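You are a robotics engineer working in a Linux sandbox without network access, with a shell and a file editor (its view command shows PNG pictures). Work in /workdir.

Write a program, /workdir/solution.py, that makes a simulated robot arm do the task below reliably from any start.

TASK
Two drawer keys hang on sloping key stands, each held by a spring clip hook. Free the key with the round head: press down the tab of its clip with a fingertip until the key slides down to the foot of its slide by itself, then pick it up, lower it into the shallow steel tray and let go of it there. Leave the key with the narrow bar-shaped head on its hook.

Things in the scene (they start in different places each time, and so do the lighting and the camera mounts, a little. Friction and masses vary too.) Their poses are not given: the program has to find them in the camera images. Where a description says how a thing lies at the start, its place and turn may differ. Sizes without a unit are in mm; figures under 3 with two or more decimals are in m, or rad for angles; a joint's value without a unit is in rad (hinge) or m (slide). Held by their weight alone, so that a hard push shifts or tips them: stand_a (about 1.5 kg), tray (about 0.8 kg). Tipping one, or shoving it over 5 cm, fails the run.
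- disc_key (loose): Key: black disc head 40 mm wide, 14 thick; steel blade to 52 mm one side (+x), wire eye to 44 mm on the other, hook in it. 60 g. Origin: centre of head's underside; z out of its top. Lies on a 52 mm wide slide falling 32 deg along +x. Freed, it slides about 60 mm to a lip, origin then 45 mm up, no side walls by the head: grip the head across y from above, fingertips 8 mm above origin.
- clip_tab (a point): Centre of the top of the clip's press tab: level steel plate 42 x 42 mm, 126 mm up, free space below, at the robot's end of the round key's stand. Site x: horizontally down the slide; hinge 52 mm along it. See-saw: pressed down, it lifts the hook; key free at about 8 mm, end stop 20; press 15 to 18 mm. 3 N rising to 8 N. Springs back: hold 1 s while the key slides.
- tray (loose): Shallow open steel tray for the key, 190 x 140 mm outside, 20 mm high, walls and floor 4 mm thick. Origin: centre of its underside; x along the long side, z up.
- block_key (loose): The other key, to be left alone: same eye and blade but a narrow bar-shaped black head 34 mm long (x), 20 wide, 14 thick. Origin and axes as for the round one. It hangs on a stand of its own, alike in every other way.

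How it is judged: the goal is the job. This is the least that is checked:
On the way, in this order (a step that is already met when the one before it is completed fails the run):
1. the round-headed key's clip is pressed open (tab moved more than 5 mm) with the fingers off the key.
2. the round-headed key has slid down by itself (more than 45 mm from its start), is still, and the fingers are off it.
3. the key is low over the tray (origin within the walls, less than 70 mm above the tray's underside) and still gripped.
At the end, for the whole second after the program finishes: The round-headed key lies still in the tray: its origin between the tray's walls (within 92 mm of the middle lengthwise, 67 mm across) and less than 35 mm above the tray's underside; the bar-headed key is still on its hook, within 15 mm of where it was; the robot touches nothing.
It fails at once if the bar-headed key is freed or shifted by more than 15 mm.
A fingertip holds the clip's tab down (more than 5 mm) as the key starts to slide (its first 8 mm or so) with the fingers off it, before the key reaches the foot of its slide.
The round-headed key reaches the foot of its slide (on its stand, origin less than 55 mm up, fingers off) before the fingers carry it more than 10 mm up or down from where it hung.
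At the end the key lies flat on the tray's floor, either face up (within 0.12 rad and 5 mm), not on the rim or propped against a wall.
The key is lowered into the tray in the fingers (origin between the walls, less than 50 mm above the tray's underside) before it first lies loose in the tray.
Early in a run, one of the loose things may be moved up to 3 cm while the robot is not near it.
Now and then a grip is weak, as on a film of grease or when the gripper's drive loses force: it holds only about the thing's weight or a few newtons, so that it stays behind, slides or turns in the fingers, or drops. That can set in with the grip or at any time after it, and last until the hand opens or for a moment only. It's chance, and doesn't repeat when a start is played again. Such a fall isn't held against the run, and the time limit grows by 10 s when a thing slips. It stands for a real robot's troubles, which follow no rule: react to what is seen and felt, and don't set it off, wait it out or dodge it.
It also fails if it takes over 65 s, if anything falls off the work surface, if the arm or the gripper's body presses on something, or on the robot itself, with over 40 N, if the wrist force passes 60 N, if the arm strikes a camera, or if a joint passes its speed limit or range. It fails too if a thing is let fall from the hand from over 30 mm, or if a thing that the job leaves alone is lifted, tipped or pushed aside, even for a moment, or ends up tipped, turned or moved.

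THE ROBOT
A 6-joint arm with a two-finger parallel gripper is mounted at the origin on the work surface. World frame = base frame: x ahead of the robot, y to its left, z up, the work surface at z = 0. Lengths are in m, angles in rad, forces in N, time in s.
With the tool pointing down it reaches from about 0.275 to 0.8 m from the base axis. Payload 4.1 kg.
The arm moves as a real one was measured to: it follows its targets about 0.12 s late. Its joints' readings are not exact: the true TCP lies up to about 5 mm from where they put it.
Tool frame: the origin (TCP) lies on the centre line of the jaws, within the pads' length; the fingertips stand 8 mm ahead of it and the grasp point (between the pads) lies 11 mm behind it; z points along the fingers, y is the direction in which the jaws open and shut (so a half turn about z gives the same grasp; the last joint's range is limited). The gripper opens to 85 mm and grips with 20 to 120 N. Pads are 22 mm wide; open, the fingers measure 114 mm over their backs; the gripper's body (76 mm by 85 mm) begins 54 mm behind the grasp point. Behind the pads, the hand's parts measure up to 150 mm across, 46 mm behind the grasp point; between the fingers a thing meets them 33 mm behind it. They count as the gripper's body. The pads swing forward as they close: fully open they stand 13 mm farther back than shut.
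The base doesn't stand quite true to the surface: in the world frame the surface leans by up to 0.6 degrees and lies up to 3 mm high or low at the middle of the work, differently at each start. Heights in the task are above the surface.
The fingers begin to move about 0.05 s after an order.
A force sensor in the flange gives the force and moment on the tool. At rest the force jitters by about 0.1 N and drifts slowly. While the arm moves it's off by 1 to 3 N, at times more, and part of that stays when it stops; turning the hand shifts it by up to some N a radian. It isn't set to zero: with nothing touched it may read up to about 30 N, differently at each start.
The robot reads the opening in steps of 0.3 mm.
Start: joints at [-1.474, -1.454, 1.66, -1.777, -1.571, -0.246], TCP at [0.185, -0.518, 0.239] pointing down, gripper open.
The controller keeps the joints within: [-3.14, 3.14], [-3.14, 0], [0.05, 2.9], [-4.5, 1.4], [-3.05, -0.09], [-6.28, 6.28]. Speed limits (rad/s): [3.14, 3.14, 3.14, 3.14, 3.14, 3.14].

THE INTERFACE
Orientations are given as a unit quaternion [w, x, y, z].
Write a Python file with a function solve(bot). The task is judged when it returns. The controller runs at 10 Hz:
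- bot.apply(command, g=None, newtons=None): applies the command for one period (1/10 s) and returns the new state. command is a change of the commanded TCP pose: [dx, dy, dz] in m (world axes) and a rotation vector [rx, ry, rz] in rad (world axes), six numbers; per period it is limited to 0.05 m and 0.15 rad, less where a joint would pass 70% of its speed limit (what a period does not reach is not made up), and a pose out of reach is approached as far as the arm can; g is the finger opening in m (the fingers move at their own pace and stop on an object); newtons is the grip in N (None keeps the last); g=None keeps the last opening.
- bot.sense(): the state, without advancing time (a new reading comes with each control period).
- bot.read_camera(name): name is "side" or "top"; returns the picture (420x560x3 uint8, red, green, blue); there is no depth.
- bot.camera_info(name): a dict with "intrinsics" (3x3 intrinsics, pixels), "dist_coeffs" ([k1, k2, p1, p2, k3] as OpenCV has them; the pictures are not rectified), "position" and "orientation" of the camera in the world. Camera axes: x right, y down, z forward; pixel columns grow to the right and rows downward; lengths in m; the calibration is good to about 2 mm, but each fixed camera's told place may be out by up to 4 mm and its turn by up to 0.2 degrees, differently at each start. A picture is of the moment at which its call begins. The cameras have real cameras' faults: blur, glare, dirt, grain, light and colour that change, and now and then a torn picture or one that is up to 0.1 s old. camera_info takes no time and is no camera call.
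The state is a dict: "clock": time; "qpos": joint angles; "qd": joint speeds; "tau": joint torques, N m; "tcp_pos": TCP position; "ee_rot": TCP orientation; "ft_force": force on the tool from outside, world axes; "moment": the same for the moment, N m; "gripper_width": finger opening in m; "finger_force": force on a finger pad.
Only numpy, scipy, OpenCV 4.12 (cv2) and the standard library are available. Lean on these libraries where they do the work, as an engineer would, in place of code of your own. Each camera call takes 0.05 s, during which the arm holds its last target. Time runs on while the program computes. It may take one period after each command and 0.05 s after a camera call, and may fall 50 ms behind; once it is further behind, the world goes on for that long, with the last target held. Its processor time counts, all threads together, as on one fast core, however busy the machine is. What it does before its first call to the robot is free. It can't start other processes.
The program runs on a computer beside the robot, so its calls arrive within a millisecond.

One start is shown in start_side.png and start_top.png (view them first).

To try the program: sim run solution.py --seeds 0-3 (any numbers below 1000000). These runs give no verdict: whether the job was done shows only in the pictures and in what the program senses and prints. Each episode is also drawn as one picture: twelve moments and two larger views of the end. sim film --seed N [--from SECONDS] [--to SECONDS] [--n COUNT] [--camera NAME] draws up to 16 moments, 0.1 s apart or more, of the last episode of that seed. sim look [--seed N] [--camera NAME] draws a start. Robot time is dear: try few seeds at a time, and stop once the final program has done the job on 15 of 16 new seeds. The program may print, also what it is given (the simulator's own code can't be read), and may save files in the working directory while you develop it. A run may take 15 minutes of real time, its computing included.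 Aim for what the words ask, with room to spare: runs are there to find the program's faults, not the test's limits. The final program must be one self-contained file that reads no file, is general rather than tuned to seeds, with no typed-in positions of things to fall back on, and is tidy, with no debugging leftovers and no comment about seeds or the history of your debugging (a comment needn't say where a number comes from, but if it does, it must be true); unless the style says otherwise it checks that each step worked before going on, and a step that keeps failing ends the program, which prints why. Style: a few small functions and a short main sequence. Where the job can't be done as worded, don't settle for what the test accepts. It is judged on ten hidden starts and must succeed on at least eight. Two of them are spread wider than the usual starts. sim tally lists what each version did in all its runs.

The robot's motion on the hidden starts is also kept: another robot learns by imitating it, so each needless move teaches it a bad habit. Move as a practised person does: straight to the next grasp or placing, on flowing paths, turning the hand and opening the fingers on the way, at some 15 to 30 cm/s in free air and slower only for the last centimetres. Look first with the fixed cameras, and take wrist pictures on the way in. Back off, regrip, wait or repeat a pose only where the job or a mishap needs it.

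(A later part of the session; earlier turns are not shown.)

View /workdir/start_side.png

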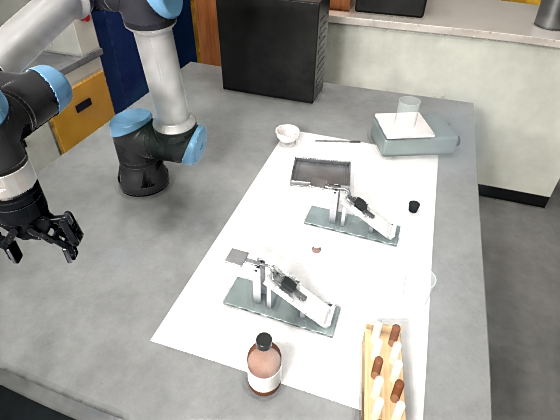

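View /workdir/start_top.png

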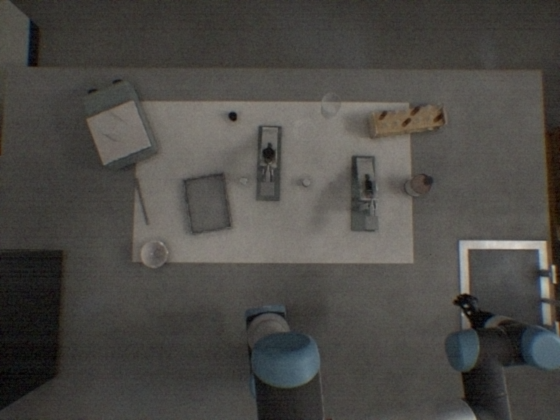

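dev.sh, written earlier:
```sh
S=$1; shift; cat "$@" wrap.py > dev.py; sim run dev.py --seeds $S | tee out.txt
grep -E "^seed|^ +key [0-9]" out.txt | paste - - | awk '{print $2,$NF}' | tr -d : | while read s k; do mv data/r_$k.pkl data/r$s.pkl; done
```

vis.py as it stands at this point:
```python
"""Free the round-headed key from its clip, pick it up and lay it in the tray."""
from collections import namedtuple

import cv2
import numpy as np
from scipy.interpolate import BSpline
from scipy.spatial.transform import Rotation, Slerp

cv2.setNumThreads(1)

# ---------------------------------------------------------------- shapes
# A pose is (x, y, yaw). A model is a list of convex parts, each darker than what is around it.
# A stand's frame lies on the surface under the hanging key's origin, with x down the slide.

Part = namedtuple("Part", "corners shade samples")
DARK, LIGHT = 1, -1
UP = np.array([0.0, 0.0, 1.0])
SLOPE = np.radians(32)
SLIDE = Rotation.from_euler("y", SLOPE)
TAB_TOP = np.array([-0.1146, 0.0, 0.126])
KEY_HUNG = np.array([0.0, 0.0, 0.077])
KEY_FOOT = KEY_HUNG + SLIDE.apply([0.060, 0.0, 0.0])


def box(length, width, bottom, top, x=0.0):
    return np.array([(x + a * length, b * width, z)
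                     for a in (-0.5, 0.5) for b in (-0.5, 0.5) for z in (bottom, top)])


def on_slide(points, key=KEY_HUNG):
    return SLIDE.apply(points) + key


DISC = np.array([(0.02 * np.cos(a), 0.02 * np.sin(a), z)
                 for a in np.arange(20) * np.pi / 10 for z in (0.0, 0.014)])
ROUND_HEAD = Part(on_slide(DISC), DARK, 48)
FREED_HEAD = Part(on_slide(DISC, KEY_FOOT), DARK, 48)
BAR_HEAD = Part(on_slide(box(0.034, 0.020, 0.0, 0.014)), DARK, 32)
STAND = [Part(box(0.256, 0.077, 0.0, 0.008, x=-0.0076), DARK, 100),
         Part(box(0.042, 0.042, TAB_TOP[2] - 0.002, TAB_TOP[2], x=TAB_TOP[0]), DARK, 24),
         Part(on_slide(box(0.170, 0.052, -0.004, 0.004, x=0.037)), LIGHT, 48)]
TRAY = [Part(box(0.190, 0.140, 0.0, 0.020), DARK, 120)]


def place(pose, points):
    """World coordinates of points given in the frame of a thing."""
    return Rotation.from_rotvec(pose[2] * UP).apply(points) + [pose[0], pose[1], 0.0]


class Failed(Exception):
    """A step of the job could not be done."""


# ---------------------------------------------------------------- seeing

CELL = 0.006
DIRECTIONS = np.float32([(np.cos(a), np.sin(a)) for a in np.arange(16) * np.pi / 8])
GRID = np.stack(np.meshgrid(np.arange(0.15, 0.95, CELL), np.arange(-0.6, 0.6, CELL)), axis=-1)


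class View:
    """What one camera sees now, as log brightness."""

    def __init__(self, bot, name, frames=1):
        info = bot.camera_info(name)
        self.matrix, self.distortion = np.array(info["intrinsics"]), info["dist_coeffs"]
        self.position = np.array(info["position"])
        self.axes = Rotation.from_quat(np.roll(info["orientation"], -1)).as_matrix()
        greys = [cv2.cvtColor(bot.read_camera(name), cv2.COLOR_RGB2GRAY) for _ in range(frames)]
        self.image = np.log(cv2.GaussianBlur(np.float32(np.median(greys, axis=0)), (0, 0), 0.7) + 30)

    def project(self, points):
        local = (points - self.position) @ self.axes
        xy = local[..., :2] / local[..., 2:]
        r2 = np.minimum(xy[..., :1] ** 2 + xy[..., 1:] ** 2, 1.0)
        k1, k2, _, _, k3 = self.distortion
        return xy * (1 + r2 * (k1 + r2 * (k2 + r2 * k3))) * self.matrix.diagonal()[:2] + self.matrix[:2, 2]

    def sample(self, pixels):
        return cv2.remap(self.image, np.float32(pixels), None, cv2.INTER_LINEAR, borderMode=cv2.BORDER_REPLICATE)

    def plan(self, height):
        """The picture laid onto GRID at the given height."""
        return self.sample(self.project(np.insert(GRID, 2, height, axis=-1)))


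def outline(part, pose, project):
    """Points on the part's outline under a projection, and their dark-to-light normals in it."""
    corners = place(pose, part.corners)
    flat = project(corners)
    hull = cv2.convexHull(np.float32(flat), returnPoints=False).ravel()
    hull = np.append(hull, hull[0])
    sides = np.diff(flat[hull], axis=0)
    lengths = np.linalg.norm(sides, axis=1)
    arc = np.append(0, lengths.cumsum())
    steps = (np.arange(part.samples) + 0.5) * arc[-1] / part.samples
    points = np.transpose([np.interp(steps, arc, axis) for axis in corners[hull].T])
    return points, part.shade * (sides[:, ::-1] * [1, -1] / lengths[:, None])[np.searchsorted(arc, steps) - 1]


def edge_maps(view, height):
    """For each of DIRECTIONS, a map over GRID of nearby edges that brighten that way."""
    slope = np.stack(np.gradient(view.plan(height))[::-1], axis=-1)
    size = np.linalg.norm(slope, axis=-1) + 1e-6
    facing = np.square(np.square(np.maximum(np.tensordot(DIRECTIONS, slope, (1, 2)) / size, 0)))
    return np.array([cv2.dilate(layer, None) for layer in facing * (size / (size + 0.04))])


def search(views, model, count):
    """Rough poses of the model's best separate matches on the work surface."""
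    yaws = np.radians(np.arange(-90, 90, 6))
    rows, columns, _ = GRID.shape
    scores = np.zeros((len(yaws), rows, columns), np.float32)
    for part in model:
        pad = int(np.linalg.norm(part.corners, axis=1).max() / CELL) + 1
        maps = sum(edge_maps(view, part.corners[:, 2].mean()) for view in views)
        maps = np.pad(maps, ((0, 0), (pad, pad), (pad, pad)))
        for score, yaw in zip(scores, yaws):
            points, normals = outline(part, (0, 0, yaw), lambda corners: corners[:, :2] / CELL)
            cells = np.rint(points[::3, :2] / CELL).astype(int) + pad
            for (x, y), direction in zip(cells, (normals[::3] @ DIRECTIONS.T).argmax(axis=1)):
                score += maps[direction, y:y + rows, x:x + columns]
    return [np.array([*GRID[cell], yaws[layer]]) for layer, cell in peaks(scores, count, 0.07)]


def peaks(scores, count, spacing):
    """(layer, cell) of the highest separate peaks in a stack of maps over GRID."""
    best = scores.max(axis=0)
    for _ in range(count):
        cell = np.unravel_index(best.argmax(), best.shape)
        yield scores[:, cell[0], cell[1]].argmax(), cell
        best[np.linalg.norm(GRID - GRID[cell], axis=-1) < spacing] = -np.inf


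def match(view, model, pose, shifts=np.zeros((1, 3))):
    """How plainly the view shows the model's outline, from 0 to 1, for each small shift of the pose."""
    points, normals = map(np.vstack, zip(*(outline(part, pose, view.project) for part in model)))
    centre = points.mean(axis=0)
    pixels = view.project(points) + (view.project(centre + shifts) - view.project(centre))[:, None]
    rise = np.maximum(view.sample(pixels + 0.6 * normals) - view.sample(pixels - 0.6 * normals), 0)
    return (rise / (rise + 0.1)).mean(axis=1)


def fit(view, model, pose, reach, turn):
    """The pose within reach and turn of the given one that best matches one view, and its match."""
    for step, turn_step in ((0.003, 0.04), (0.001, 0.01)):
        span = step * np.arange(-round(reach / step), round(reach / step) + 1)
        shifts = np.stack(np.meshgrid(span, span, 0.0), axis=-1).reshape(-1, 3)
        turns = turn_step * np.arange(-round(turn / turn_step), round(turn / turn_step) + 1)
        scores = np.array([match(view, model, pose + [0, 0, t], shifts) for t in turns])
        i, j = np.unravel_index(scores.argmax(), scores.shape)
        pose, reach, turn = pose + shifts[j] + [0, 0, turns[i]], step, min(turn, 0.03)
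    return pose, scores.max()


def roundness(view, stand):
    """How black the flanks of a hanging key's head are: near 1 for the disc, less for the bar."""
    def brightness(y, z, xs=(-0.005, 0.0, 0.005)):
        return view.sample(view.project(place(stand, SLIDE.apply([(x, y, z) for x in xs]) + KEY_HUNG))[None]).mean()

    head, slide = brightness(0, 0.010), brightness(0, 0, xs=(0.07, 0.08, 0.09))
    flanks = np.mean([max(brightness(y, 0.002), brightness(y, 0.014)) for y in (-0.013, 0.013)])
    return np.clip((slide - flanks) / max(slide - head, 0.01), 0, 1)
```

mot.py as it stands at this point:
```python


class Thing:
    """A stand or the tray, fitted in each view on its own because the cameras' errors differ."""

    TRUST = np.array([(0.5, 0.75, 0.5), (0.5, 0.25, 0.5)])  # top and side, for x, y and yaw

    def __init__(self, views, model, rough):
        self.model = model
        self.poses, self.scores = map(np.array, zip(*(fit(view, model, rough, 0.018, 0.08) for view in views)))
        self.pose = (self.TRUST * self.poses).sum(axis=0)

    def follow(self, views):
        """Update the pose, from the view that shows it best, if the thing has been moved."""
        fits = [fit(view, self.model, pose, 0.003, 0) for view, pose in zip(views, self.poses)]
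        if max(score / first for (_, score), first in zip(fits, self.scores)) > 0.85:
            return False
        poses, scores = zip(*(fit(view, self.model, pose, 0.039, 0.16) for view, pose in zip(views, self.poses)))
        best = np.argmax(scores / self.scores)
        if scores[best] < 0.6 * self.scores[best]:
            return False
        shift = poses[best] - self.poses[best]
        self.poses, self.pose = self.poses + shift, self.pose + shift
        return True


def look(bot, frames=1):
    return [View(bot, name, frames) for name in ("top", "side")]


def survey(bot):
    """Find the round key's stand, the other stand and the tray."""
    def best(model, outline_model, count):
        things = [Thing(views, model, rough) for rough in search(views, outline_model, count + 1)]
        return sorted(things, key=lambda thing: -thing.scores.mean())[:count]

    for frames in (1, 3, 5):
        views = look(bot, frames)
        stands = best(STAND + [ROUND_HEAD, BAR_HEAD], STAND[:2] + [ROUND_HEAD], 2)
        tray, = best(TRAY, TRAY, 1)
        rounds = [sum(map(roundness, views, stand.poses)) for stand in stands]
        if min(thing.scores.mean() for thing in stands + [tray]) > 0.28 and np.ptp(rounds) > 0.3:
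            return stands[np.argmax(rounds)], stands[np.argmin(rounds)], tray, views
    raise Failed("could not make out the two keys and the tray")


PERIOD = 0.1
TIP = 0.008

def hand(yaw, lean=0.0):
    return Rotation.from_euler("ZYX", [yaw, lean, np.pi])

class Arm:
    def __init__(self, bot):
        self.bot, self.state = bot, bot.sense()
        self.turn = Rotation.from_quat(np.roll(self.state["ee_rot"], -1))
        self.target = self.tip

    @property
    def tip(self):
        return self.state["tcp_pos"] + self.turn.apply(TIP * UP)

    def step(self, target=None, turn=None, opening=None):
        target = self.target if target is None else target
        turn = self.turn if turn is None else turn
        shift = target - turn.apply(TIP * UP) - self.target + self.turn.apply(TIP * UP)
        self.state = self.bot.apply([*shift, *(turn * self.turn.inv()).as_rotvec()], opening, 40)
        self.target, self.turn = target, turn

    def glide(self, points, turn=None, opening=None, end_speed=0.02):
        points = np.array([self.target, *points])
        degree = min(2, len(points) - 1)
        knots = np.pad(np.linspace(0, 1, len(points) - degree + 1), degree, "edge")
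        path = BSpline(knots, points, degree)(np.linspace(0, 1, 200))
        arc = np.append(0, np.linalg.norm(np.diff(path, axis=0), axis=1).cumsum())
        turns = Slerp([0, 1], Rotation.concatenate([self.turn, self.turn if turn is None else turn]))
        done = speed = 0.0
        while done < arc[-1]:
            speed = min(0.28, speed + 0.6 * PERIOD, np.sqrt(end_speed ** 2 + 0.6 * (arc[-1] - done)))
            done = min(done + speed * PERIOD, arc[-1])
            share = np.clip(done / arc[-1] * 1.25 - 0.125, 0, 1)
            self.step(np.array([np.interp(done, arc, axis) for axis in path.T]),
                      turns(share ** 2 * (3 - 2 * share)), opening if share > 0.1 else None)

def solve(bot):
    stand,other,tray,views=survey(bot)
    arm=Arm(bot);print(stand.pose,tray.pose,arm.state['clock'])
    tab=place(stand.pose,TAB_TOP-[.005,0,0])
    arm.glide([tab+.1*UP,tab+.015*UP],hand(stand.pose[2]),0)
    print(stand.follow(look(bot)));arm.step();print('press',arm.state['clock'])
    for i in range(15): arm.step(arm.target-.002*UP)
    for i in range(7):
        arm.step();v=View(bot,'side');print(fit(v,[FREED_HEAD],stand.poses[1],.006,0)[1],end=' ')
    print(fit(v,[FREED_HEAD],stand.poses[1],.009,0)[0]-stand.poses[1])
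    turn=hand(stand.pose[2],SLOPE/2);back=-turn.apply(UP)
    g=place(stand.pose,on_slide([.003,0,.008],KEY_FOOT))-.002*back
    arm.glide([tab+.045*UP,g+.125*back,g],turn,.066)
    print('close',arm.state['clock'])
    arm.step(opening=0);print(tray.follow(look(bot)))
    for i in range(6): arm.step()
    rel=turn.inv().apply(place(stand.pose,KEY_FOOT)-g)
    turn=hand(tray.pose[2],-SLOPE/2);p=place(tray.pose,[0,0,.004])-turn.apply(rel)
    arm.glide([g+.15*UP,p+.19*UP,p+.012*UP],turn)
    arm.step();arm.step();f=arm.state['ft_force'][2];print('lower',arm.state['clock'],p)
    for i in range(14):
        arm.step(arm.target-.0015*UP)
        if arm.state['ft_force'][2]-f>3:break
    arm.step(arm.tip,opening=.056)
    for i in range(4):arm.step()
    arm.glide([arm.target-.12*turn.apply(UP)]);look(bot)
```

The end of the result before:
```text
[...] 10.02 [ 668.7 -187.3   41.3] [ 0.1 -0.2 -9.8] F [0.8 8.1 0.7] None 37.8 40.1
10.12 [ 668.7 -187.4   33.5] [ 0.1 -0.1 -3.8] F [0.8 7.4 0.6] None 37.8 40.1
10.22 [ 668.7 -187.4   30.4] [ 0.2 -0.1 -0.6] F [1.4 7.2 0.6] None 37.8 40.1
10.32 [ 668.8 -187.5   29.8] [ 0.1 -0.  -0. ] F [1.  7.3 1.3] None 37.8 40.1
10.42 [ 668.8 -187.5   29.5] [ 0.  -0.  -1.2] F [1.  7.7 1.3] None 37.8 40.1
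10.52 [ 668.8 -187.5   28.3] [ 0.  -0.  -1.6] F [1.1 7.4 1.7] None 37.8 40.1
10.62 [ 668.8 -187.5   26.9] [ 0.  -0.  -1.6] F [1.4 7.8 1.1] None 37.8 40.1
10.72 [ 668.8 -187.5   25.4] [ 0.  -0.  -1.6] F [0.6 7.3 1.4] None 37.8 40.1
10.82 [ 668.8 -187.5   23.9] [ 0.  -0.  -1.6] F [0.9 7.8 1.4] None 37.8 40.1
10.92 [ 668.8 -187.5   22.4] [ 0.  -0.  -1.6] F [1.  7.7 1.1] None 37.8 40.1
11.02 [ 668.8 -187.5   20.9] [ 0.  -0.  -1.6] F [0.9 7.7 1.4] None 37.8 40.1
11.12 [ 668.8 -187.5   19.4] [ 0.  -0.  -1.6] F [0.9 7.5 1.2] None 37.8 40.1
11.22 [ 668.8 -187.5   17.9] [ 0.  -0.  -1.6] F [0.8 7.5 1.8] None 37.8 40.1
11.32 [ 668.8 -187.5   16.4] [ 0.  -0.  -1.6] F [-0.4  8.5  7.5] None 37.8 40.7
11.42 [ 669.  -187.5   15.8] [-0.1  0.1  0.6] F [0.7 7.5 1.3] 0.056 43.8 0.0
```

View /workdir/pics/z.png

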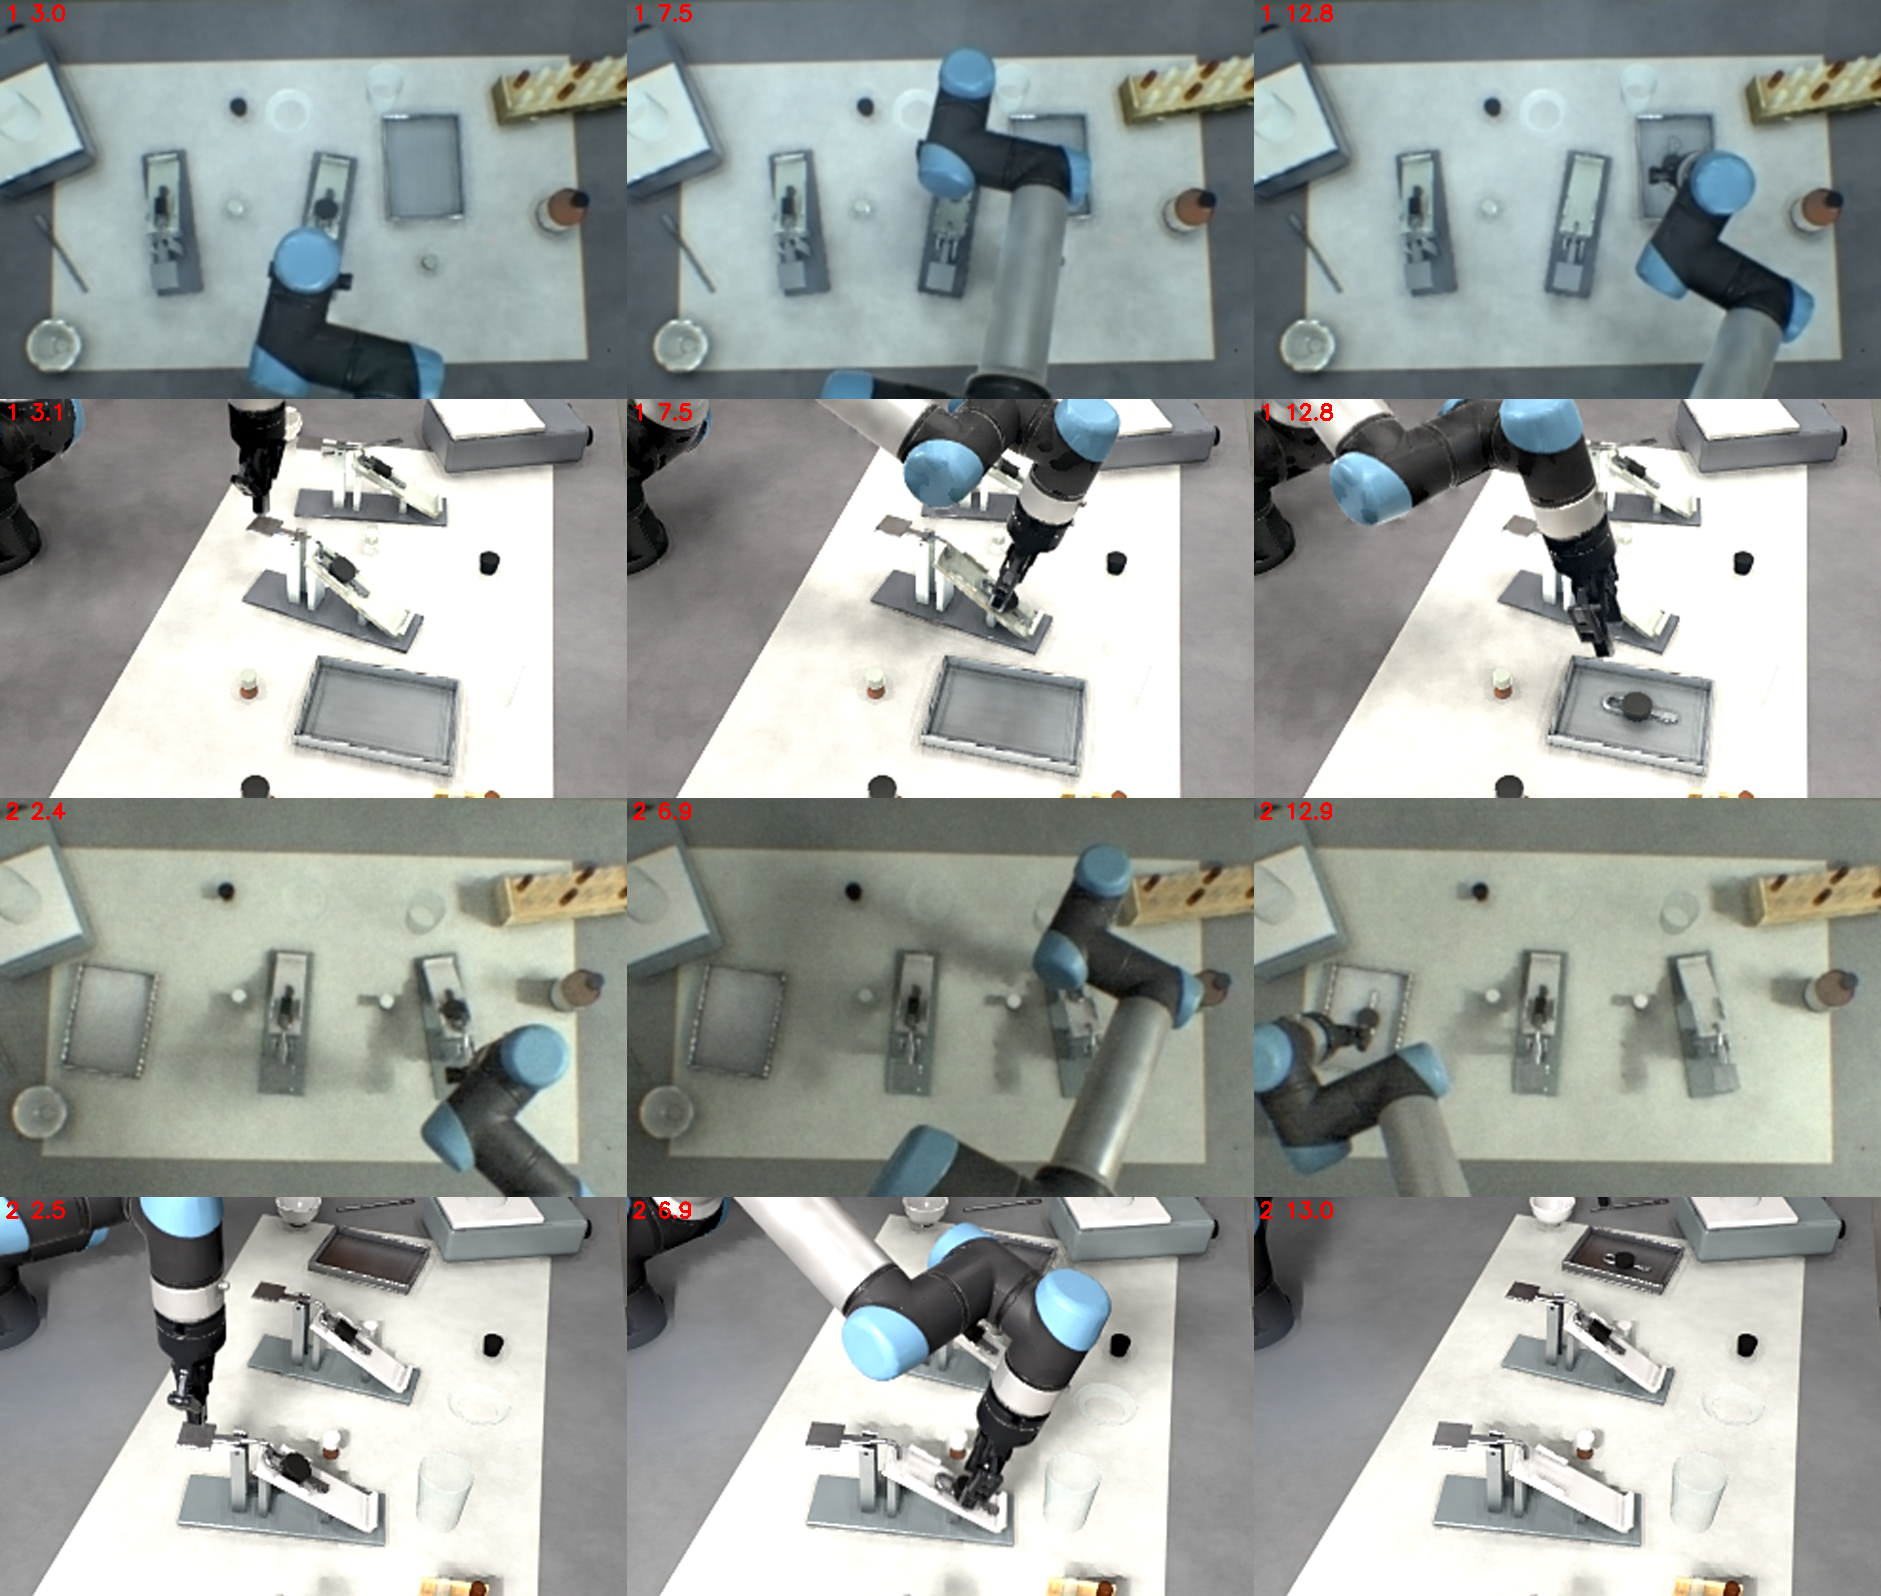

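```bash
cd /workdir; cat > solution.py <<'E'
"""Free the round-headed key from its clip, pick it up and lay it in the tray."""
from collections import deque, namedtuple

import cv2
import numpy as np
from scipy.interpolate import BSpline
from scipy.spatial.distance import cdist
from scipy.spatial.transform import Rotation, Slerp

cv2.setNumThreads(1)


class Failed(Exception):
    """A step of the job could not be done."""


# ---------------------------------------------------------------- shapes
# A pose is (x, y, yaw). A model is a list of convex parts, each darker or lighter than its
# surroundings. A stand's frame lies on the surface under the hanging key, x down the slide.

def box(length, width, bottom, top, x=0.0):
    return np.array([(x + a * length, b * width, z)
                     for a in (-0.5, 0.5) for b in (-0.5, 0.5) for z in (bottom, top)])


def place(pose, points):
    """World coordinates of points given in the frame at this pose."""
    return Rotation.from_rotvec(pose[2] * UP).apply(points) + [pose[0], pose[1], 0.0]


Part = namedtuple("Part", "corners shade samples")
Key = namedtuple("Key", "origin yaw slope")
DARK, LIGHT = 1, -1
UP = np.array([0.0, 0.0, 1.0])
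SLOPE = np.radians(32)
SLIDE = Rotation.from_euler("y", SLOPE)
TAB_TOP = np.array([-0.1146, 0.0, 0.126])
KEY_HUNG = np.array([0.0, 0.0, 0.077])
KEY_FOOT = np.array([0.053, 0.0, 0.045])

DISC = np.array([(0.02 * np.cos(a), 0.02 * np.sin(a), z)
                 for a in np.arange(20) * np.pi / 10 for z in (0.0, 0.014)])
ROUND_HEAD = Part(SLIDE.apply(DISC) + KEY_HUNG, DARK, 48)
FREED_HEAD = Part(SLIDE.apply(DISC) + KEY_FOOT, DARK, 48)
LYING_HEAD = Part(DISC + 0.004 * UP, DARK, 48)
BAR_HEAD = Part(SLIDE.apply(box(0.034, 0.020, 0.0, 0.014)) + KEY_HUNG, DARK, 32)
BASE = Part(box(0.256, 0.077, 0.0, 0.008, x=-0.0076), DARK, 100)
TAB = Part(box(0.042, 0.042, -0.002, 0.0) + TAB_TOP, DARK, 24)
RAMP = Part(SLIDE.apply(box(0.170, 0.052, -0.004, 0.004, x=0.037)) + KEY_HUNG, LIGHT, 48)
TRAY = Part(box(0.190, 0.140, 0.0, 0.020), DARK, 120)

# ---------------------------------------------------------------- seeing

CELL = 0.006
GRID = np.stack(np.meshgrid(np.arange(0.15, 0.95, CELL), np.arange(-0.6, 0.6, CELL)), axis=-1)
DIRECTIONS = np.float32([(np.cos(a), np.sin(a)) for a in np.arange(16) * np.pi / 8])
YAWS = np.radians(np.arange(-90, 90, 6))


class View:
    """What one camera sees now, as log brightness."""

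    def __init__(self, bot, name, frames):
        info = bot.camera_info(name)
        self.matrix, self.distortion = np.array(info["intrinsics"]), info["dist_coeffs"]
        self.position = np.array(info["position"])
        self.axes = Rotation.from_quat(np.roll(info["orientation"], -1)).as_matrix()
        greys = [cv2.cvtColor(bot.read_camera(name), cv2.COLOR_RGB2GRAY) for _ in range(frames)]
        self.image = np.log(cv2.GaussianBlur(np.float32(np.median(greys, axis=0)), (0, 0), 0.7) + 30)

    def project(self, points):
        local = (points - self.position) @ self.axes
        xy = local[..., :2] / local[..., 2:]
        r2 = np.minimum(xy[..., :1] ** 2 + xy[..., 1:] ** 2, 1.0)
        k1, k2, _, _, k3 = self.distortion
        return xy * (1 + r2 * (k1 + r2 * (k2 + r2 * k3))) * self.matrix.diagonal()[:2] + self.matrix[:2, 2]

    def sample(self, pixels):
        return cv2.remap(self.image, np.float32(pixels), None, cv2.INTER_LINEAR, borderMode=cv2.BORDER_REPLICATE)


def look(bot, frames=1):
    return [View(bot, name, frames) for name in ("top", "side")]


def outline(part, pose, project):
    """Points on the part's outline under a projection, and their dark-to-light normals in it."""
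    corners = place(pose, part.corners)
    flat = project(corners)
    hull = cv2.convexHull(np.float32(flat), returnPoints=False).ravel()
    hull = np.append(hull, hull[0])
    sides = np.diff(flat[hull], axis=0)
    lengths = np.linalg.norm(sides, axis=1)
    arc = np.append(0, lengths.cumsum())
    steps = (np.arange(part.samples) + 0.5) * arc[-1] / part.samples
    points = np.transpose([np.interp(steps, arc, axis) for axis in corners[hull].T])
    return points, part.shade * (sides[:, ::-1] * [1, -1] / lengths[:, None])[np.searchsorted(arc, steps) - 1]


def edge_maps(view, height):
    """For each of DIRECTIONS, a map over GRID at this height of nearby edges that brighten that way."""
    plan = view.sample(view.project(np.insert(GRID, 2, height, axis=-1)))
    slope = np.stack(np.gradient(plan)[::-1], axis=-1)
    size = np.linalg.norm(slope, axis=-1) + 1e-6
    facing = np.square(np.square(np.maximum(np.tensordot(DIRECTIONS, slope, (1, 2)) / size, 0)))
    return np.array([cv2.dilate(layer, None) for layer in facing * (size / (size + 0.04))])


def search(views, model, count, yaws=YAWS):
    """Rough poses of the model's best separate matches on the work surface."""
    rows, columns, _ = GRID.shape
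    scores = np.zeros((len(yaws), rows, columns), np.float32)
    for part in model:
        pad = int(np.linalg.norm(part.corners, axis=1).max() / CELL) + 1
        maps = sum(edge_maps(view, part.corners[:, 2].mean()) for view in views)
        maps = np.pad(maps, ((0, 0), (pad, pad), (pad, pad)))
        for score, yaw in zip(scores, yaws):
            points, normals = outline(part, (0, 0, yaw), lambda corners: corners[:, :2] / CELL)
            cells = np.rint(points[::3, :2] / CELL).astype(int) + pad
            for (x, y), direction in zip(cells, (normals[::3] @ DIRECTIONS.T).argmax(axis=1)):
                score += maps[direction, y:y + rows, x:x + columns]
    for _ in range(count):
        layer, row, column = np.unravel_index(scores.argmax(), scores.shape)
        yield np.append(GRID[row, column], yaws[layer])
        scores[:, np.linalg.norm(GRID - GRID[row, column], axis=-1) < np.ptp(model[0].corners[:, 1])] = 0


def match(view, model, pose, shifts):
    """How plainly the view shows the model's outline, from 0 to 1, for each small shift of the pose."""
    points, normals = map(np.vstack, zip(*(outline(part, pose, view.project) for part in model)))
    centre = points.mean(axis=0)
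    pixels = view.project(points) + (view.project(centre + shifts) - view.project(centre))[:, None]
    rise = np.maximum(view.sample(pixels + 0.6 * normals) - view.sample(pixels - 0.6 * normals), 0)
    return (rise / (rise + 0.1)).mean(axis=1)


def fit(view, model, pose, reach, turn=0.0):
    """The pose within reach and turn of the given one that best matches one view, and its match."""
    for step, turn_step in ((0.003, 0.04), (0.001, 0.01)):
        span = step * np.arange(-round(reach / step), round(reach / step) + 1)
        shifts = np.stack(np.meshgrid(span, span, 0.0), axis=-1).reshape(-1, 3)
        turns = turn_step * np.arange(-round(turn / turn_step), round(turn / turn_step) + 1)
        scores = np.array([match(view, model, pose + [0, 0, t], shifts) for t in turns])
        i, j = np.unravel_index(scores.argmax(), scores.shape)
        pose, reach, turn = pose + shifts[j] + [0, 0, turns[i]], step, min(turn, 0.03)
    return pose, scores.max()


def fit_each(views, model, poses, reach, turn=0.0):
    """Poses and matches for each view on its own, since the cameras' mounting errors differ."""
    poses, scores = zip(*(fit(view, model, pose, reach, turn) for view, pose in zip(views, poses)))
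    return np.array(poses), np.array(scores)


class Thing:
    """A model located in the top and side views."""

    TRUST = np.array([(0.5, 0.75, 0.5), (0.5, 0.25, 0.5)])  # the side camera looks along y

    def __init__(self, views, model, rough):
        self.model = model
        self.poses, self.scores = fit_each(views, model, [rough, rough], 0.018, 0.08)

    @property
    def pose(self):
        return (self.TRUST * self.poses).sum(axis=0)

    def follow(self, views):
        """If the thing has been moved, update its pose from the view that shows it best and say so."""
        if max(fit_each(views, self.model, self.poses, 0)[1] / self.scores) > 0.85:
            return False
        poses, scores = fit_each(views, self.model, self.poses, 0.039, 0.16)
        best = np.argmax(scores / self.scores)
        shift = poses[best] - self.poses[best]
        moved = scores[best] > 0.6 * self.scores[best] and any(abs(shift) > [0.004, 0.004, 0.04])
        if moved:
            self.poses += shift
        return moved


def roundness(view, stand_pose):
    """How black the flanks of a hanging key's head are: near 1 for the disc, less for the bar."""
    def brightness(y, z, xs=(-0.005, 0.0, 0.005)):
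        points = place(stand_pose, SLIDE.apply([(x, y, z) for x in xs]) + KEY_HUNG)
        return view.sample(view.project(points)[None]).mean()

    head, slide = brightness(0, 0.010), brightness(0, 0, xs=(0.07, 0.08, 0.09))
    flanks = np.mean([max(brightness(y, 0.002), brightness(y, 0.014)) for y in (-0.013, 0.013)])
    return np.clip((slide - flanks) / max(slide - head, 0.01), 0, 1)


class Scene:
    """The round key's stand, the other stand and the tray, and the views they were found in."""

    def __init__(self, bot):
        self.level = 0.0  # the surface's height in the arm's readings, known once the tab is touched
        for frames in (1, 3, 5):
            self.views = look(bot, frames)
            stands = self.best(2, [BASE, TAB, ROUND_HEAD], [RAMP, BAR_HEAD])
            self.tray, = self.best(1, [TRAY], [])
            rounds = [sum(map(roundness, self.views, stand.poses)) for stand in stands]
            self.other, self.stand = (stands[i] for i in np.argsort(rounds))
            if min(thing.scores.mean() for thing in (*stands, self.tray)) > 0.28 and np.ptp(rounds) > 0.3:
                return
        raise Failed("could not make out the two keys and the tray")

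    def best(self, count, model, details):
        things = [Thing(self.views, model + details, rough) for rough in search(self.views, model, count + 1)]
        return sorted(things, key=lambda thing: -thing.scores.mean())[:count]

    def new_head(self, views, head, poses, reach):
        """The head's best pose in each view, and how much better it matches there than at the start."""
        poses, scores = fit_each(views, [head], poses, reach)
        return poses, scores - fit_each(self.views, [head], poses, 0)[1]

    def key_at_foot(self, views):
        """The key if it is seen at the foot of its slide, else None."""
        poses, gains = self.new_head(views, FREED_HEAD, self.stand.poses, 0.009)
        print('foot',gains,poses-self.stand.poses)#D
        if gains.max() < 0.25:
            return None
        shift = (poses - self.stand.poses)[gains >= 0.25].mean(axis=0)
        sideways = place((0, 0, -self.stand.pose[2]), shift) * [0, 1, 0]
        return Key(place(self.stand.pose, KEY_FOOT + sideways) + self.level * UP, self.stand.pose[2], SLOPE)

    def key_in_tray(self, views):
        print('tray',self.new_head(views, LYING_HEAD, self.tray.poses, 0.03)[1],self.tray.pose,self.tray.follow(views),self.tray.pose)#D
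        return self.new_head(views, LYING_HEAD, self.tray.poses, 0.03)[1].max() > 0.25

    def fallen_key(self, views):
        """The key if it is seen lying anywhere on the surface or in the tray, else None."""
        found = [self.new_head(views, LYING_HEAD, [rough, rough], 0.018)
                 for rough in search(views, [LYING_HEAD], 20, yaws=[0.0])]
        poses, gains = max(found, key=lambda head: head[1].min())
        print('fallen',poses,sorted([h[1].min() for h in found])[-3:])#D
        if gains.min() < 0.15:
            return None
        shank = np.array([(side * x, y, 0.007) for side in (-1, 1)
                          for x in np.arange(0.028, 0.047, 0.003) for y in (-0.006, 0.0, 0.006)])
        change = 0
        for now, before, pose in zip(views, self.views, poses):
            pixels = now.project(np.array([place(pose + [0, 0, yaw], shank) for yaw in YAWS]))
            difference = now.sample(pixels) - before.sample(pixels)
            change = change + abs(difference - np.median(difference)).mean(axis=1)
        return Key(place((Thing.TRUST * poses).sum(axis=0), self.level * UP), YAWS[np.argmax(change)], 0.0)


# ---------------------------------------------------------------- moving

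PERIOD = 0.1
SPEED, CREEP, ACCELERATION, TURN_RATE = 0.28, 0.02, 0.6, 1.2
TIP = 0.008 * UP  # the shut fingertips in the tool frame
GRIP_NEWTONS = 25
OPEN_TO_GRIP, OPEN_TO_RELEASE = 0.066, 0.052
CLEAR_HEIGHT = 0.19  # fingertips with a hanging key pass over a stand


def hand(yaw, lean=0.0):
    """The hand pointing down, jaws across the heading yaw, wrist leaning towards that heading."""
    return Rotation.from_euler("ZYX", [yaw, lean, np.pi])


class Arm:
    """Moves the point between the fingertips, and keeps track of what the hand feels."""

    def __init__(self, bot):
        self.bot, self.state = bot, bot.sense()
        self.turn = Rotation.from_quat(np.roll(self.state["ee_rot"], -1))
        self.target = self.tip()
        self.forces = deque([self.state["ft_force"][2]], maxlen=5)

    def tip(self):
        return self.state["tcp_pos"] + self.turn.apply(TIP)

    def pushed(self, newtons=7.0):
        """Whether the upward force on the hand has just risen by this much."""
        return self.forces[-1] - np.median(self.forces) > newtons

    def holding(self):
        return 0.028 < self.state["gripper_width"] < 0.044

    def step(self, target, turn, opening=None):
        shift = target - turn.apply(TIP) - self.target + self.turn.apply(TIP)
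        self.state = self.bot.apply([*shift, *(turn * self.turn.inv()).as_rotvec()], opening, GRIP_NEWTONS)
        self.target, self.turn = target, turn
        self.forces.append(self.state["ft_force"][2])

    def stay(self, periods, opening=None):
        for _ in range(periods):
            self.step(self.target, self.turn, opening)

    def glide(self, points, turn=None, opening=None, speed=SPEED, until=lambda: False):
        """Sweep past the points to the last one, turning on the way. True if cut short by until()."""
        points = np.array([self.target, *points])
        degree = min(2, len(points) - 1)
        knots = np.pad(np.linspace(0, 1, len(points) - degree + 1), degree, "edge")
        path = BSpline(knots, points, degree)(np.linspace(0, 1, 200))
        arc = np.append(0, np.linalg.norm(np.diff(path, axis=0), axis=1).cumsum())
        turn = self.turn if turn is None else turn
        turns = Slerp([0, 1], Rotation.concatenate([self.turn, turn]))
        speed = min(speed, TURN_RATE * arc[-1] / (1.9 * (turn * self.turn.inv()).magnitude() + 1e-9))
        done = pace = 0.0
        while done < arc[-1]:
            pace = min(speed, pace + ACCELERATION * PERIOD, np.sqrt(CREEP ** 2 + ACCELERATION * (arc[-1] - done)))
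            done = min(done + pace * PERIOD, arc[-1])
            share = np.interp(done / arc[-1], [0.1, 0.9], [0, 1])
            self.step(np.array([np.interp(done, arc, axis) for axis in path.T]),
                      turns(share ** 2 * (3 - 2 * share)), opening if share > 0.1 else None)
            if until():
                return True
        return False


def at_height(point, height):
    return np.array([point[0], point[1], height])


# ---------------------------------------------------------------- the job

def press_tab(arm, scene):
    """Find the tab by touch with the shut fingertips and press it down. False if it was not felt."""
    for _ in range(3):
        spot = place(scene.stand.pose, TAB_TOP - [0.005, 0, 0])  # the pads' edge nearest the hinge bears
        via = [at_height(spot, 0.22)] if arm.target[2] > CLEAR_HEIGHT else []
        arm.glide([*via, spot + 0.012 * UP], hand(scene.stand.pose[2]), opening=0.0)
        if not scene.stand.follow(look(arm.bot)):
            break
        print('STAND MOVED',scene.stand.pose)#D
    if not arm.glide([spot - 0.012 * UP], speed=CREEP,
                     until=lambda: arm.state["finger_force"] > 0.8 or arm.pushed(3.0)):
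        return False
    touch = arm.tip()[2] + CREEP * PERIOD / 2
    scene.level = touch - TAB_TOP[2]
    arm.glide([at_height(spot, touch - 0.015)], speed=2 * CREEP, until=lambda: arm.pushed(10.0))
    return True


def free_key(arm, scene):
    """Hold the clip open until the key has slid to the foot of its slide, and return the key."""
    for _ in range(3):
        if press_tab(arm, scene):
            arm.stay(9)
            key = scene.key_at_foot(look(arm.bot)) or scene.key_at_foot(look(arm.bot, 5))
            if key:
                return key
    raise Failed("the key did not slide down after three tries at the tab")


def grip_on_slide(arm, key):
    """Reach over the clip to the head, leaning half the slope's angle where the arm's reach allows."""
    lean = np.interp(np.hypot(*key.origin[:2]), [0.76, 0.84], [SLOPE / 2, 0.0])
    turn = hand(key.yaw, lean)
    grasp = key.origin + place((0, 0, key.yaw), [0.006, 0.0, 0.006 - 0.007 * lean])
    via = [at_height(arm.target, 0.17)] if arm.state["gripper_width"] < 0.01 else []
    return not arm.glide([*via, grasp - turn.apply((0.125 if via else 0.06) * UP), grasp], turn, OPEN_TO_GRIP,
                         until=arm.pushed)


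def grip_on_ground(arm, key):
    """Reach down round the head of a fallen key, feeling for the ground it lies on."""
    above = at_height(key.origin, arm.target[2])
    if not arm.glide([above, key.origin + 0.14 * UP, key.origin + 0.02 * UP], hand(key.yaw), OPEN_TO_GRIP,
                     until=arm.pushed):
        arm.glide([key.origin - 0.02 * UP], speed=CREEP, until=lambda: arm.pushed(2.5))
    arm.glide([arm.tip() + 0.008 * UP])  # room for the pads to swing forward
    return arm.target[2] < key.origin[2] + 0.04


def pick_up(arm, scene, key):
    """Grip the key's head, checking on the tray while the fingers close. True if the head is held."""
    if not (grip_on_slide if key.slope else grip_on_ground)(arm, key):
        return False
    arm.stay(1, opening=0.0)
    m=scene.tray.follow(look(arm.bot));print('pick',key,m,scene.tray.pose)#D
    arm.stay(2)
    print('width',arm.state['clock'],arm.state['gripper_width'])#D
    return arm.holding()


def lay_in_tray(arm, scene, key):
    """Carry the key over, level it, lower it onto the tray's floor and let go. False if it was lost."""
    yaw = key.yaw + np.clip((scene.tray.pose[2] - key.yaw + np.pi / 2) % np.pi - np.pi / 2, -0.8, 0.8)
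    swing = Rotation.from_euler("z", yaw) * Rotation.from_euler("ZY", [key.yaw, key.slope]).inv()
    start = arm.target
    rest = place(scene.tray.pose, (scene.level + 0.004) * UP) + swing.apply(start - key.origin)
    tall = np.vstack([place(scene.other.pose, [TAB_TOP, KEY_HUNG]),
                      place(scene.stand.pose, [TAB_TOP, TAB_TOP / 2 if key.slope else KEY_HUNG])])
    height = CLEAR_HEIGHT if cdist(np.linspace(start, rest)[:, :2], tall[:, :2]).min() < 0.1 else 0.12
    if arm.glide([at_height(start, height), at_height(rest, height), rest + 0.012 * UP], swing * arm.turn,
                 until=lambda: arm.pushed() or not arm.holding()):
        print('CUT',arm.state['clock'],arm.holding())#D
        if not arm.holding():
            return False
        arm.glide([rest + 0.012 * UP], speed=2 * CREEP, until=lambda: arm.pushed(15.0))
    arm.glide([rest - 0.012 * UP], speed=CREEP, until=lambda: arm.pushed(2.5))
    print('down',arm.state['clock'],arm.tip()[2]-rest[2],arm.state['gripper_width'])#D
    arm.step(arm.tip(), arm.turn, OPEN_TO_RELEASE)
    arm.stay(2)
    arm.glide([arm.target - arm.turn.apply(0.12 * UP)])
    return True


def find_lost_key(arm, scene):
    """Look for the key on its slide, and failing that draw the arm back and look everywhere."""
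    arm.glide([at_height(arm.target, max(arm.target[2] + 0.02, 0.14))], opening=OPEN_TO_GRIP)
    key = scene.key_at_foot(look(arm.bot))
    if key and np.linalg.norm((key.origin - arm.target)[:2]) < 0.08:
        return key
    heading = np.arctan2(arm.target[1], arm.target[0])
    arm.glide([at_height(arm.target, 0.24), place((0, 0, heading), [0.34, 0, 0.24])], hand(heading))
    for frames in (3, 5):
        views = look(arm.bot, frames)
        key = scene.key_at_foot(views) or scene.fallen_key(views)
        if key:
            return key
    raise Failed("the key is not in the fingers and cannot be seen")


def deliver_key(arm, scene, key):
    """Bring the key into the tray, fetching it again if it slips."""
    for _ in range(4):
        if pick_up(arm, scene, key) and lay_in_tray(arm, scene, key):
            if scene.key_in_tray(look(arm.bot)) or scene.key_in_tray(look(arm.bot, 3)):
                return
        arm.stay(1, OPEN_TO_GRIP)
        key = find_lost_key(arm, scene)
    raise Failed("the key was not laid in the tray in four tries")


def solve(bot):
    try:
        scene = Scene(bot)
        print(scene.stand.pose,scene.tray.pose)#D
        arm = Arm(bot)
        key = free_key(arm, scene)
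        deliver_key(arm, scene, key)
        print("The round-headed key lies in the tray.")
    except Failed as reason:
        print(f"Stopped: {reason}.")
E
echo "np.set_printoptions(precision=3,suppress=True,linewidth=200);_p=print
def print(*a): _p(*[str(x).replace(chr(10),'') for x in a])" >> wrap.py
bash dev.sh 3-10 solution.py | grep -v drawn
```

```text
seed 3: ran (12.6 s, 0.4 s of it while the program computed)
  peaks (forces smoothed over 0.04 s; joint_speed as a share of its limit): {'wrist_N': 14.76, 'joint_speed': 0.45}
  printed:
    [0.644 0.035 0.239] [ 0.614 -0.21   0.01 ]
    foot [0.614 0.44 ] [[ 0.001 -0.001  0.   ] [ 0.002 -0.002  0.   ]]
    pick Key(origin=array([0.695, 0.045, 0.046]), yaw=np.float64(0.23943951023931956), slope=np.float64(0.5585053606381855)) True [ 0.634 -0.22   0.01 ]
    width 7.4 0.03843
    down 10.0 -0.0013405167849073196 0.03843
    tray [0.428 0.636] [ 0.634 -0.22   0.01 ] False [ 0.634 -0.22   0.01 ]
    The round-headed key lies in the tray.
    key 3772573
seed 4: ran (12.33 s, 0.13 s of it while the program computed)
  peaks (forces smoothed over 0.04 s; joint_speed as a share of its limit): {'wrist_N': 11.21, 'joint_speed': 0.5}
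  printed:
    [ 0.64  -0.188 -0.309] [0.624 0.241 0.   ]
    foot [0.617 0.631] [[ 0.001  0.     0.   ] [ 0.004 -0.001  0.   ]]
    pick Key(origin=array([ 0.691, -0.204,  0.05 ]), yaw=np.float64(-0.3091592653589793), slope=np.float64(0.5585053606381855)) True [ 0.642  0.235 -0.01 ]
    width 6.5333 0.03843
    down 9.7333 -0.0034125721047273214 0.03843
    tray [0.565 0.54 ] [ 0.642  0.235 -0.01 ] False [ 0.642  0.235 -0.01 ]
    The round-headed key lies in the tray.
    key 3748905
seed 5: ran (13.61 s, 0.31 s of it while the program computed)
  peaks (forces smoothed over 0.04 s; joint_speed as a share of its limit): {'wrist_N': 19.81, 'joint_speed': 0.34}
  printed:
    [0.477 0.324 0.01 ] [ 0.622 -0.068 -0.095]
    foot [0.49  0.704] [[ 0.    -0.001  0.   ] [ 0.002 -0.002  0.   ]]
    pick Key(origin=array([0.53 , 0.323, 0.05 ]), yaw=np.float64(0.01), slope=np.float64(0.5585053606381855)) True [ 0.604 -0.055 -0.105]
    width 7.8583 0.038115
    down 10.9583 -0.004861689343316582 0.038115
    tray [0.375 0.706] [ 0.604 -0.055 -0.105] True [ 0.598 -0.057 -0.085]
    The round-headed key lies in the tray.
    key 3759665
seed 6: ran (13.05 s, 0.25 s of it while the program computed)
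  peaks (forces smoothed over 0.04 s; joint_speed as a share of its limit): {'wrist_N': 14.43, 'joint_speed': 0.48}
  printed:
    [ 0.683  0.194 -0.289] [ 0.677 -0.094  0.135]
    foot [0.634 0.742] [[-0.001 -0.001  0.   ] [ 0.002 -0.003  0.   ]]
    pick Key(origin=array([0.733, 0.177, 0.05 ]), yaw=np.float64(-0.2891592653589793), slope=np.float64(0.5585053606381855)) True [ 0.699 -0.096  0.145]
    width 7.85 0.038115
    down 10.45 -0.0010666363189657004 0.038115
    tray [0.504 0.626] [ 0.699 -0.096  0.145] False [ 0.699 -0.096  0.145]
    The round-headed key lies in the tray.
    key 4127008
seed 7: ran (14.15 s, 0.25 s of it while the program computed)
  peaks (forces smoothed over 0.04 s; joint_speed as a share of its limit): {'wrist_N': 18.26, 'joint_speed': 0.37}
  printed:
    [0.505 0.194 0.149] [ 0.542 -0.345 -0.09 ]
    foot [0.614 0.691] [[0.002 0.    0.   ] [0.002 0.    0.   ]]
    pick Key(origin=array([0.557, 0.202, 0.05 ]), yaw=np.float64(0.14943951023931956), slope=np.float64(0.5585053606381855)) True [ 0.528 -0.353 -0.08 ]
    width 7.45 0.03843
    down 11.55 -0.007098372605021146 0.03843
    tray [0.614 0.637] [ 0.528 -0.353 -0.08 ] False [ 0.528 -0.353 -0.08 ]
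    The round-headed key lies in the tray.
    key 3583072
seed 8: ran (11.78 s, 0.18 s of it while the program computed)
  peaks (forces smoothed over 0.04 s; joint_speed as a share of its limit): {'wrist_N': 15.09, 'joint_speed': 0.5}
  printed:
    [ 0.626 -0.141 -0.1  ] [ 0.694  0.047 -0.105]
    foot [0.596 0.613] [[0.001 0.    0.   ] [0.002 0.001 0.   ]]
    pick Key(origin=array([ 0.678, -0.145,  0.046]), yaw=np.float64(-0.09971975511965978), slope=np.float64(0.5585053606381855)) True [ 0.709  0.051 -0.125]
    width 6.7833 0.03843
    down 9.1833 -0.0009243940525003567 0.03843
    tray [0.178 0.69 ] [ 0.709  0.051 -0.125] False [ 0.709  0.051 -0.125]
    The round-headed key lies in the tray.
    key 4021333
seed 9: ran (15.05 s, 0.15 s of it while the program computed)
  peaks (forces smoothed over 0.04 s; joint_speed as a share of its limit): {'wrist_N': 20.77, 'joint_speed': 0.34}
  printed:
    [0.472 0.36  0.03 ] [ 0.522 -0.286 -0.179]
    foot [0.587 0.588] [[ 0.002 -0.001  0.   ] [ 0.003 -0.004  0.   ]]
    pick Key(origin=array([0.525, 0.359, 0.046]), yaw=np.float64(0.029719755119659772), slope=np.float64(0.5585053606381855)) True [ 0.543 -0.271 -0.189]
    width 8.15 0.038115
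    down 12.45 -0.004982189494937148 0.039375
    tray [0.513 0.661] [ 0.543 -0.271 -0.189] False [ 0.543 -0.271 -0.189]
    The round-headed key lies in the tray.
    key 3833574
seed 10: ran (14.12 s, 0.32 s of it while the program computed)
  peaks (forces smoothed over 0.04 s; joint_speed as a share of its limit): {'wrist_N': 14.62, 'joint_speed': 0.32}
  printed:
    [ 0.537  0.188 -0.294] [ 0.5   -0.319 -0.075]
    foot [0.616 0.639] [[ 0.001 -0.002  0.   ] [ 0.003 -0.002  0.   ]]
    pick Key(origin=array([0.587, 0.171, 0.05 ]), yaw=np.float64(-0.2941592653589793), slope=np.float64(0.5585053606381855)) True [ 0.507 -0.339 -0.055]
    width 7.6333 0.038115
    down 11.4333 -0.0034846270363201193 0.038115
    tray [0.589 0.384] [ 0.507 -0.339 -0.055] True [ 0.506 -0.332 -0.055]
    The round-headed key lies in the tray.
    key 4110579
8 run
```

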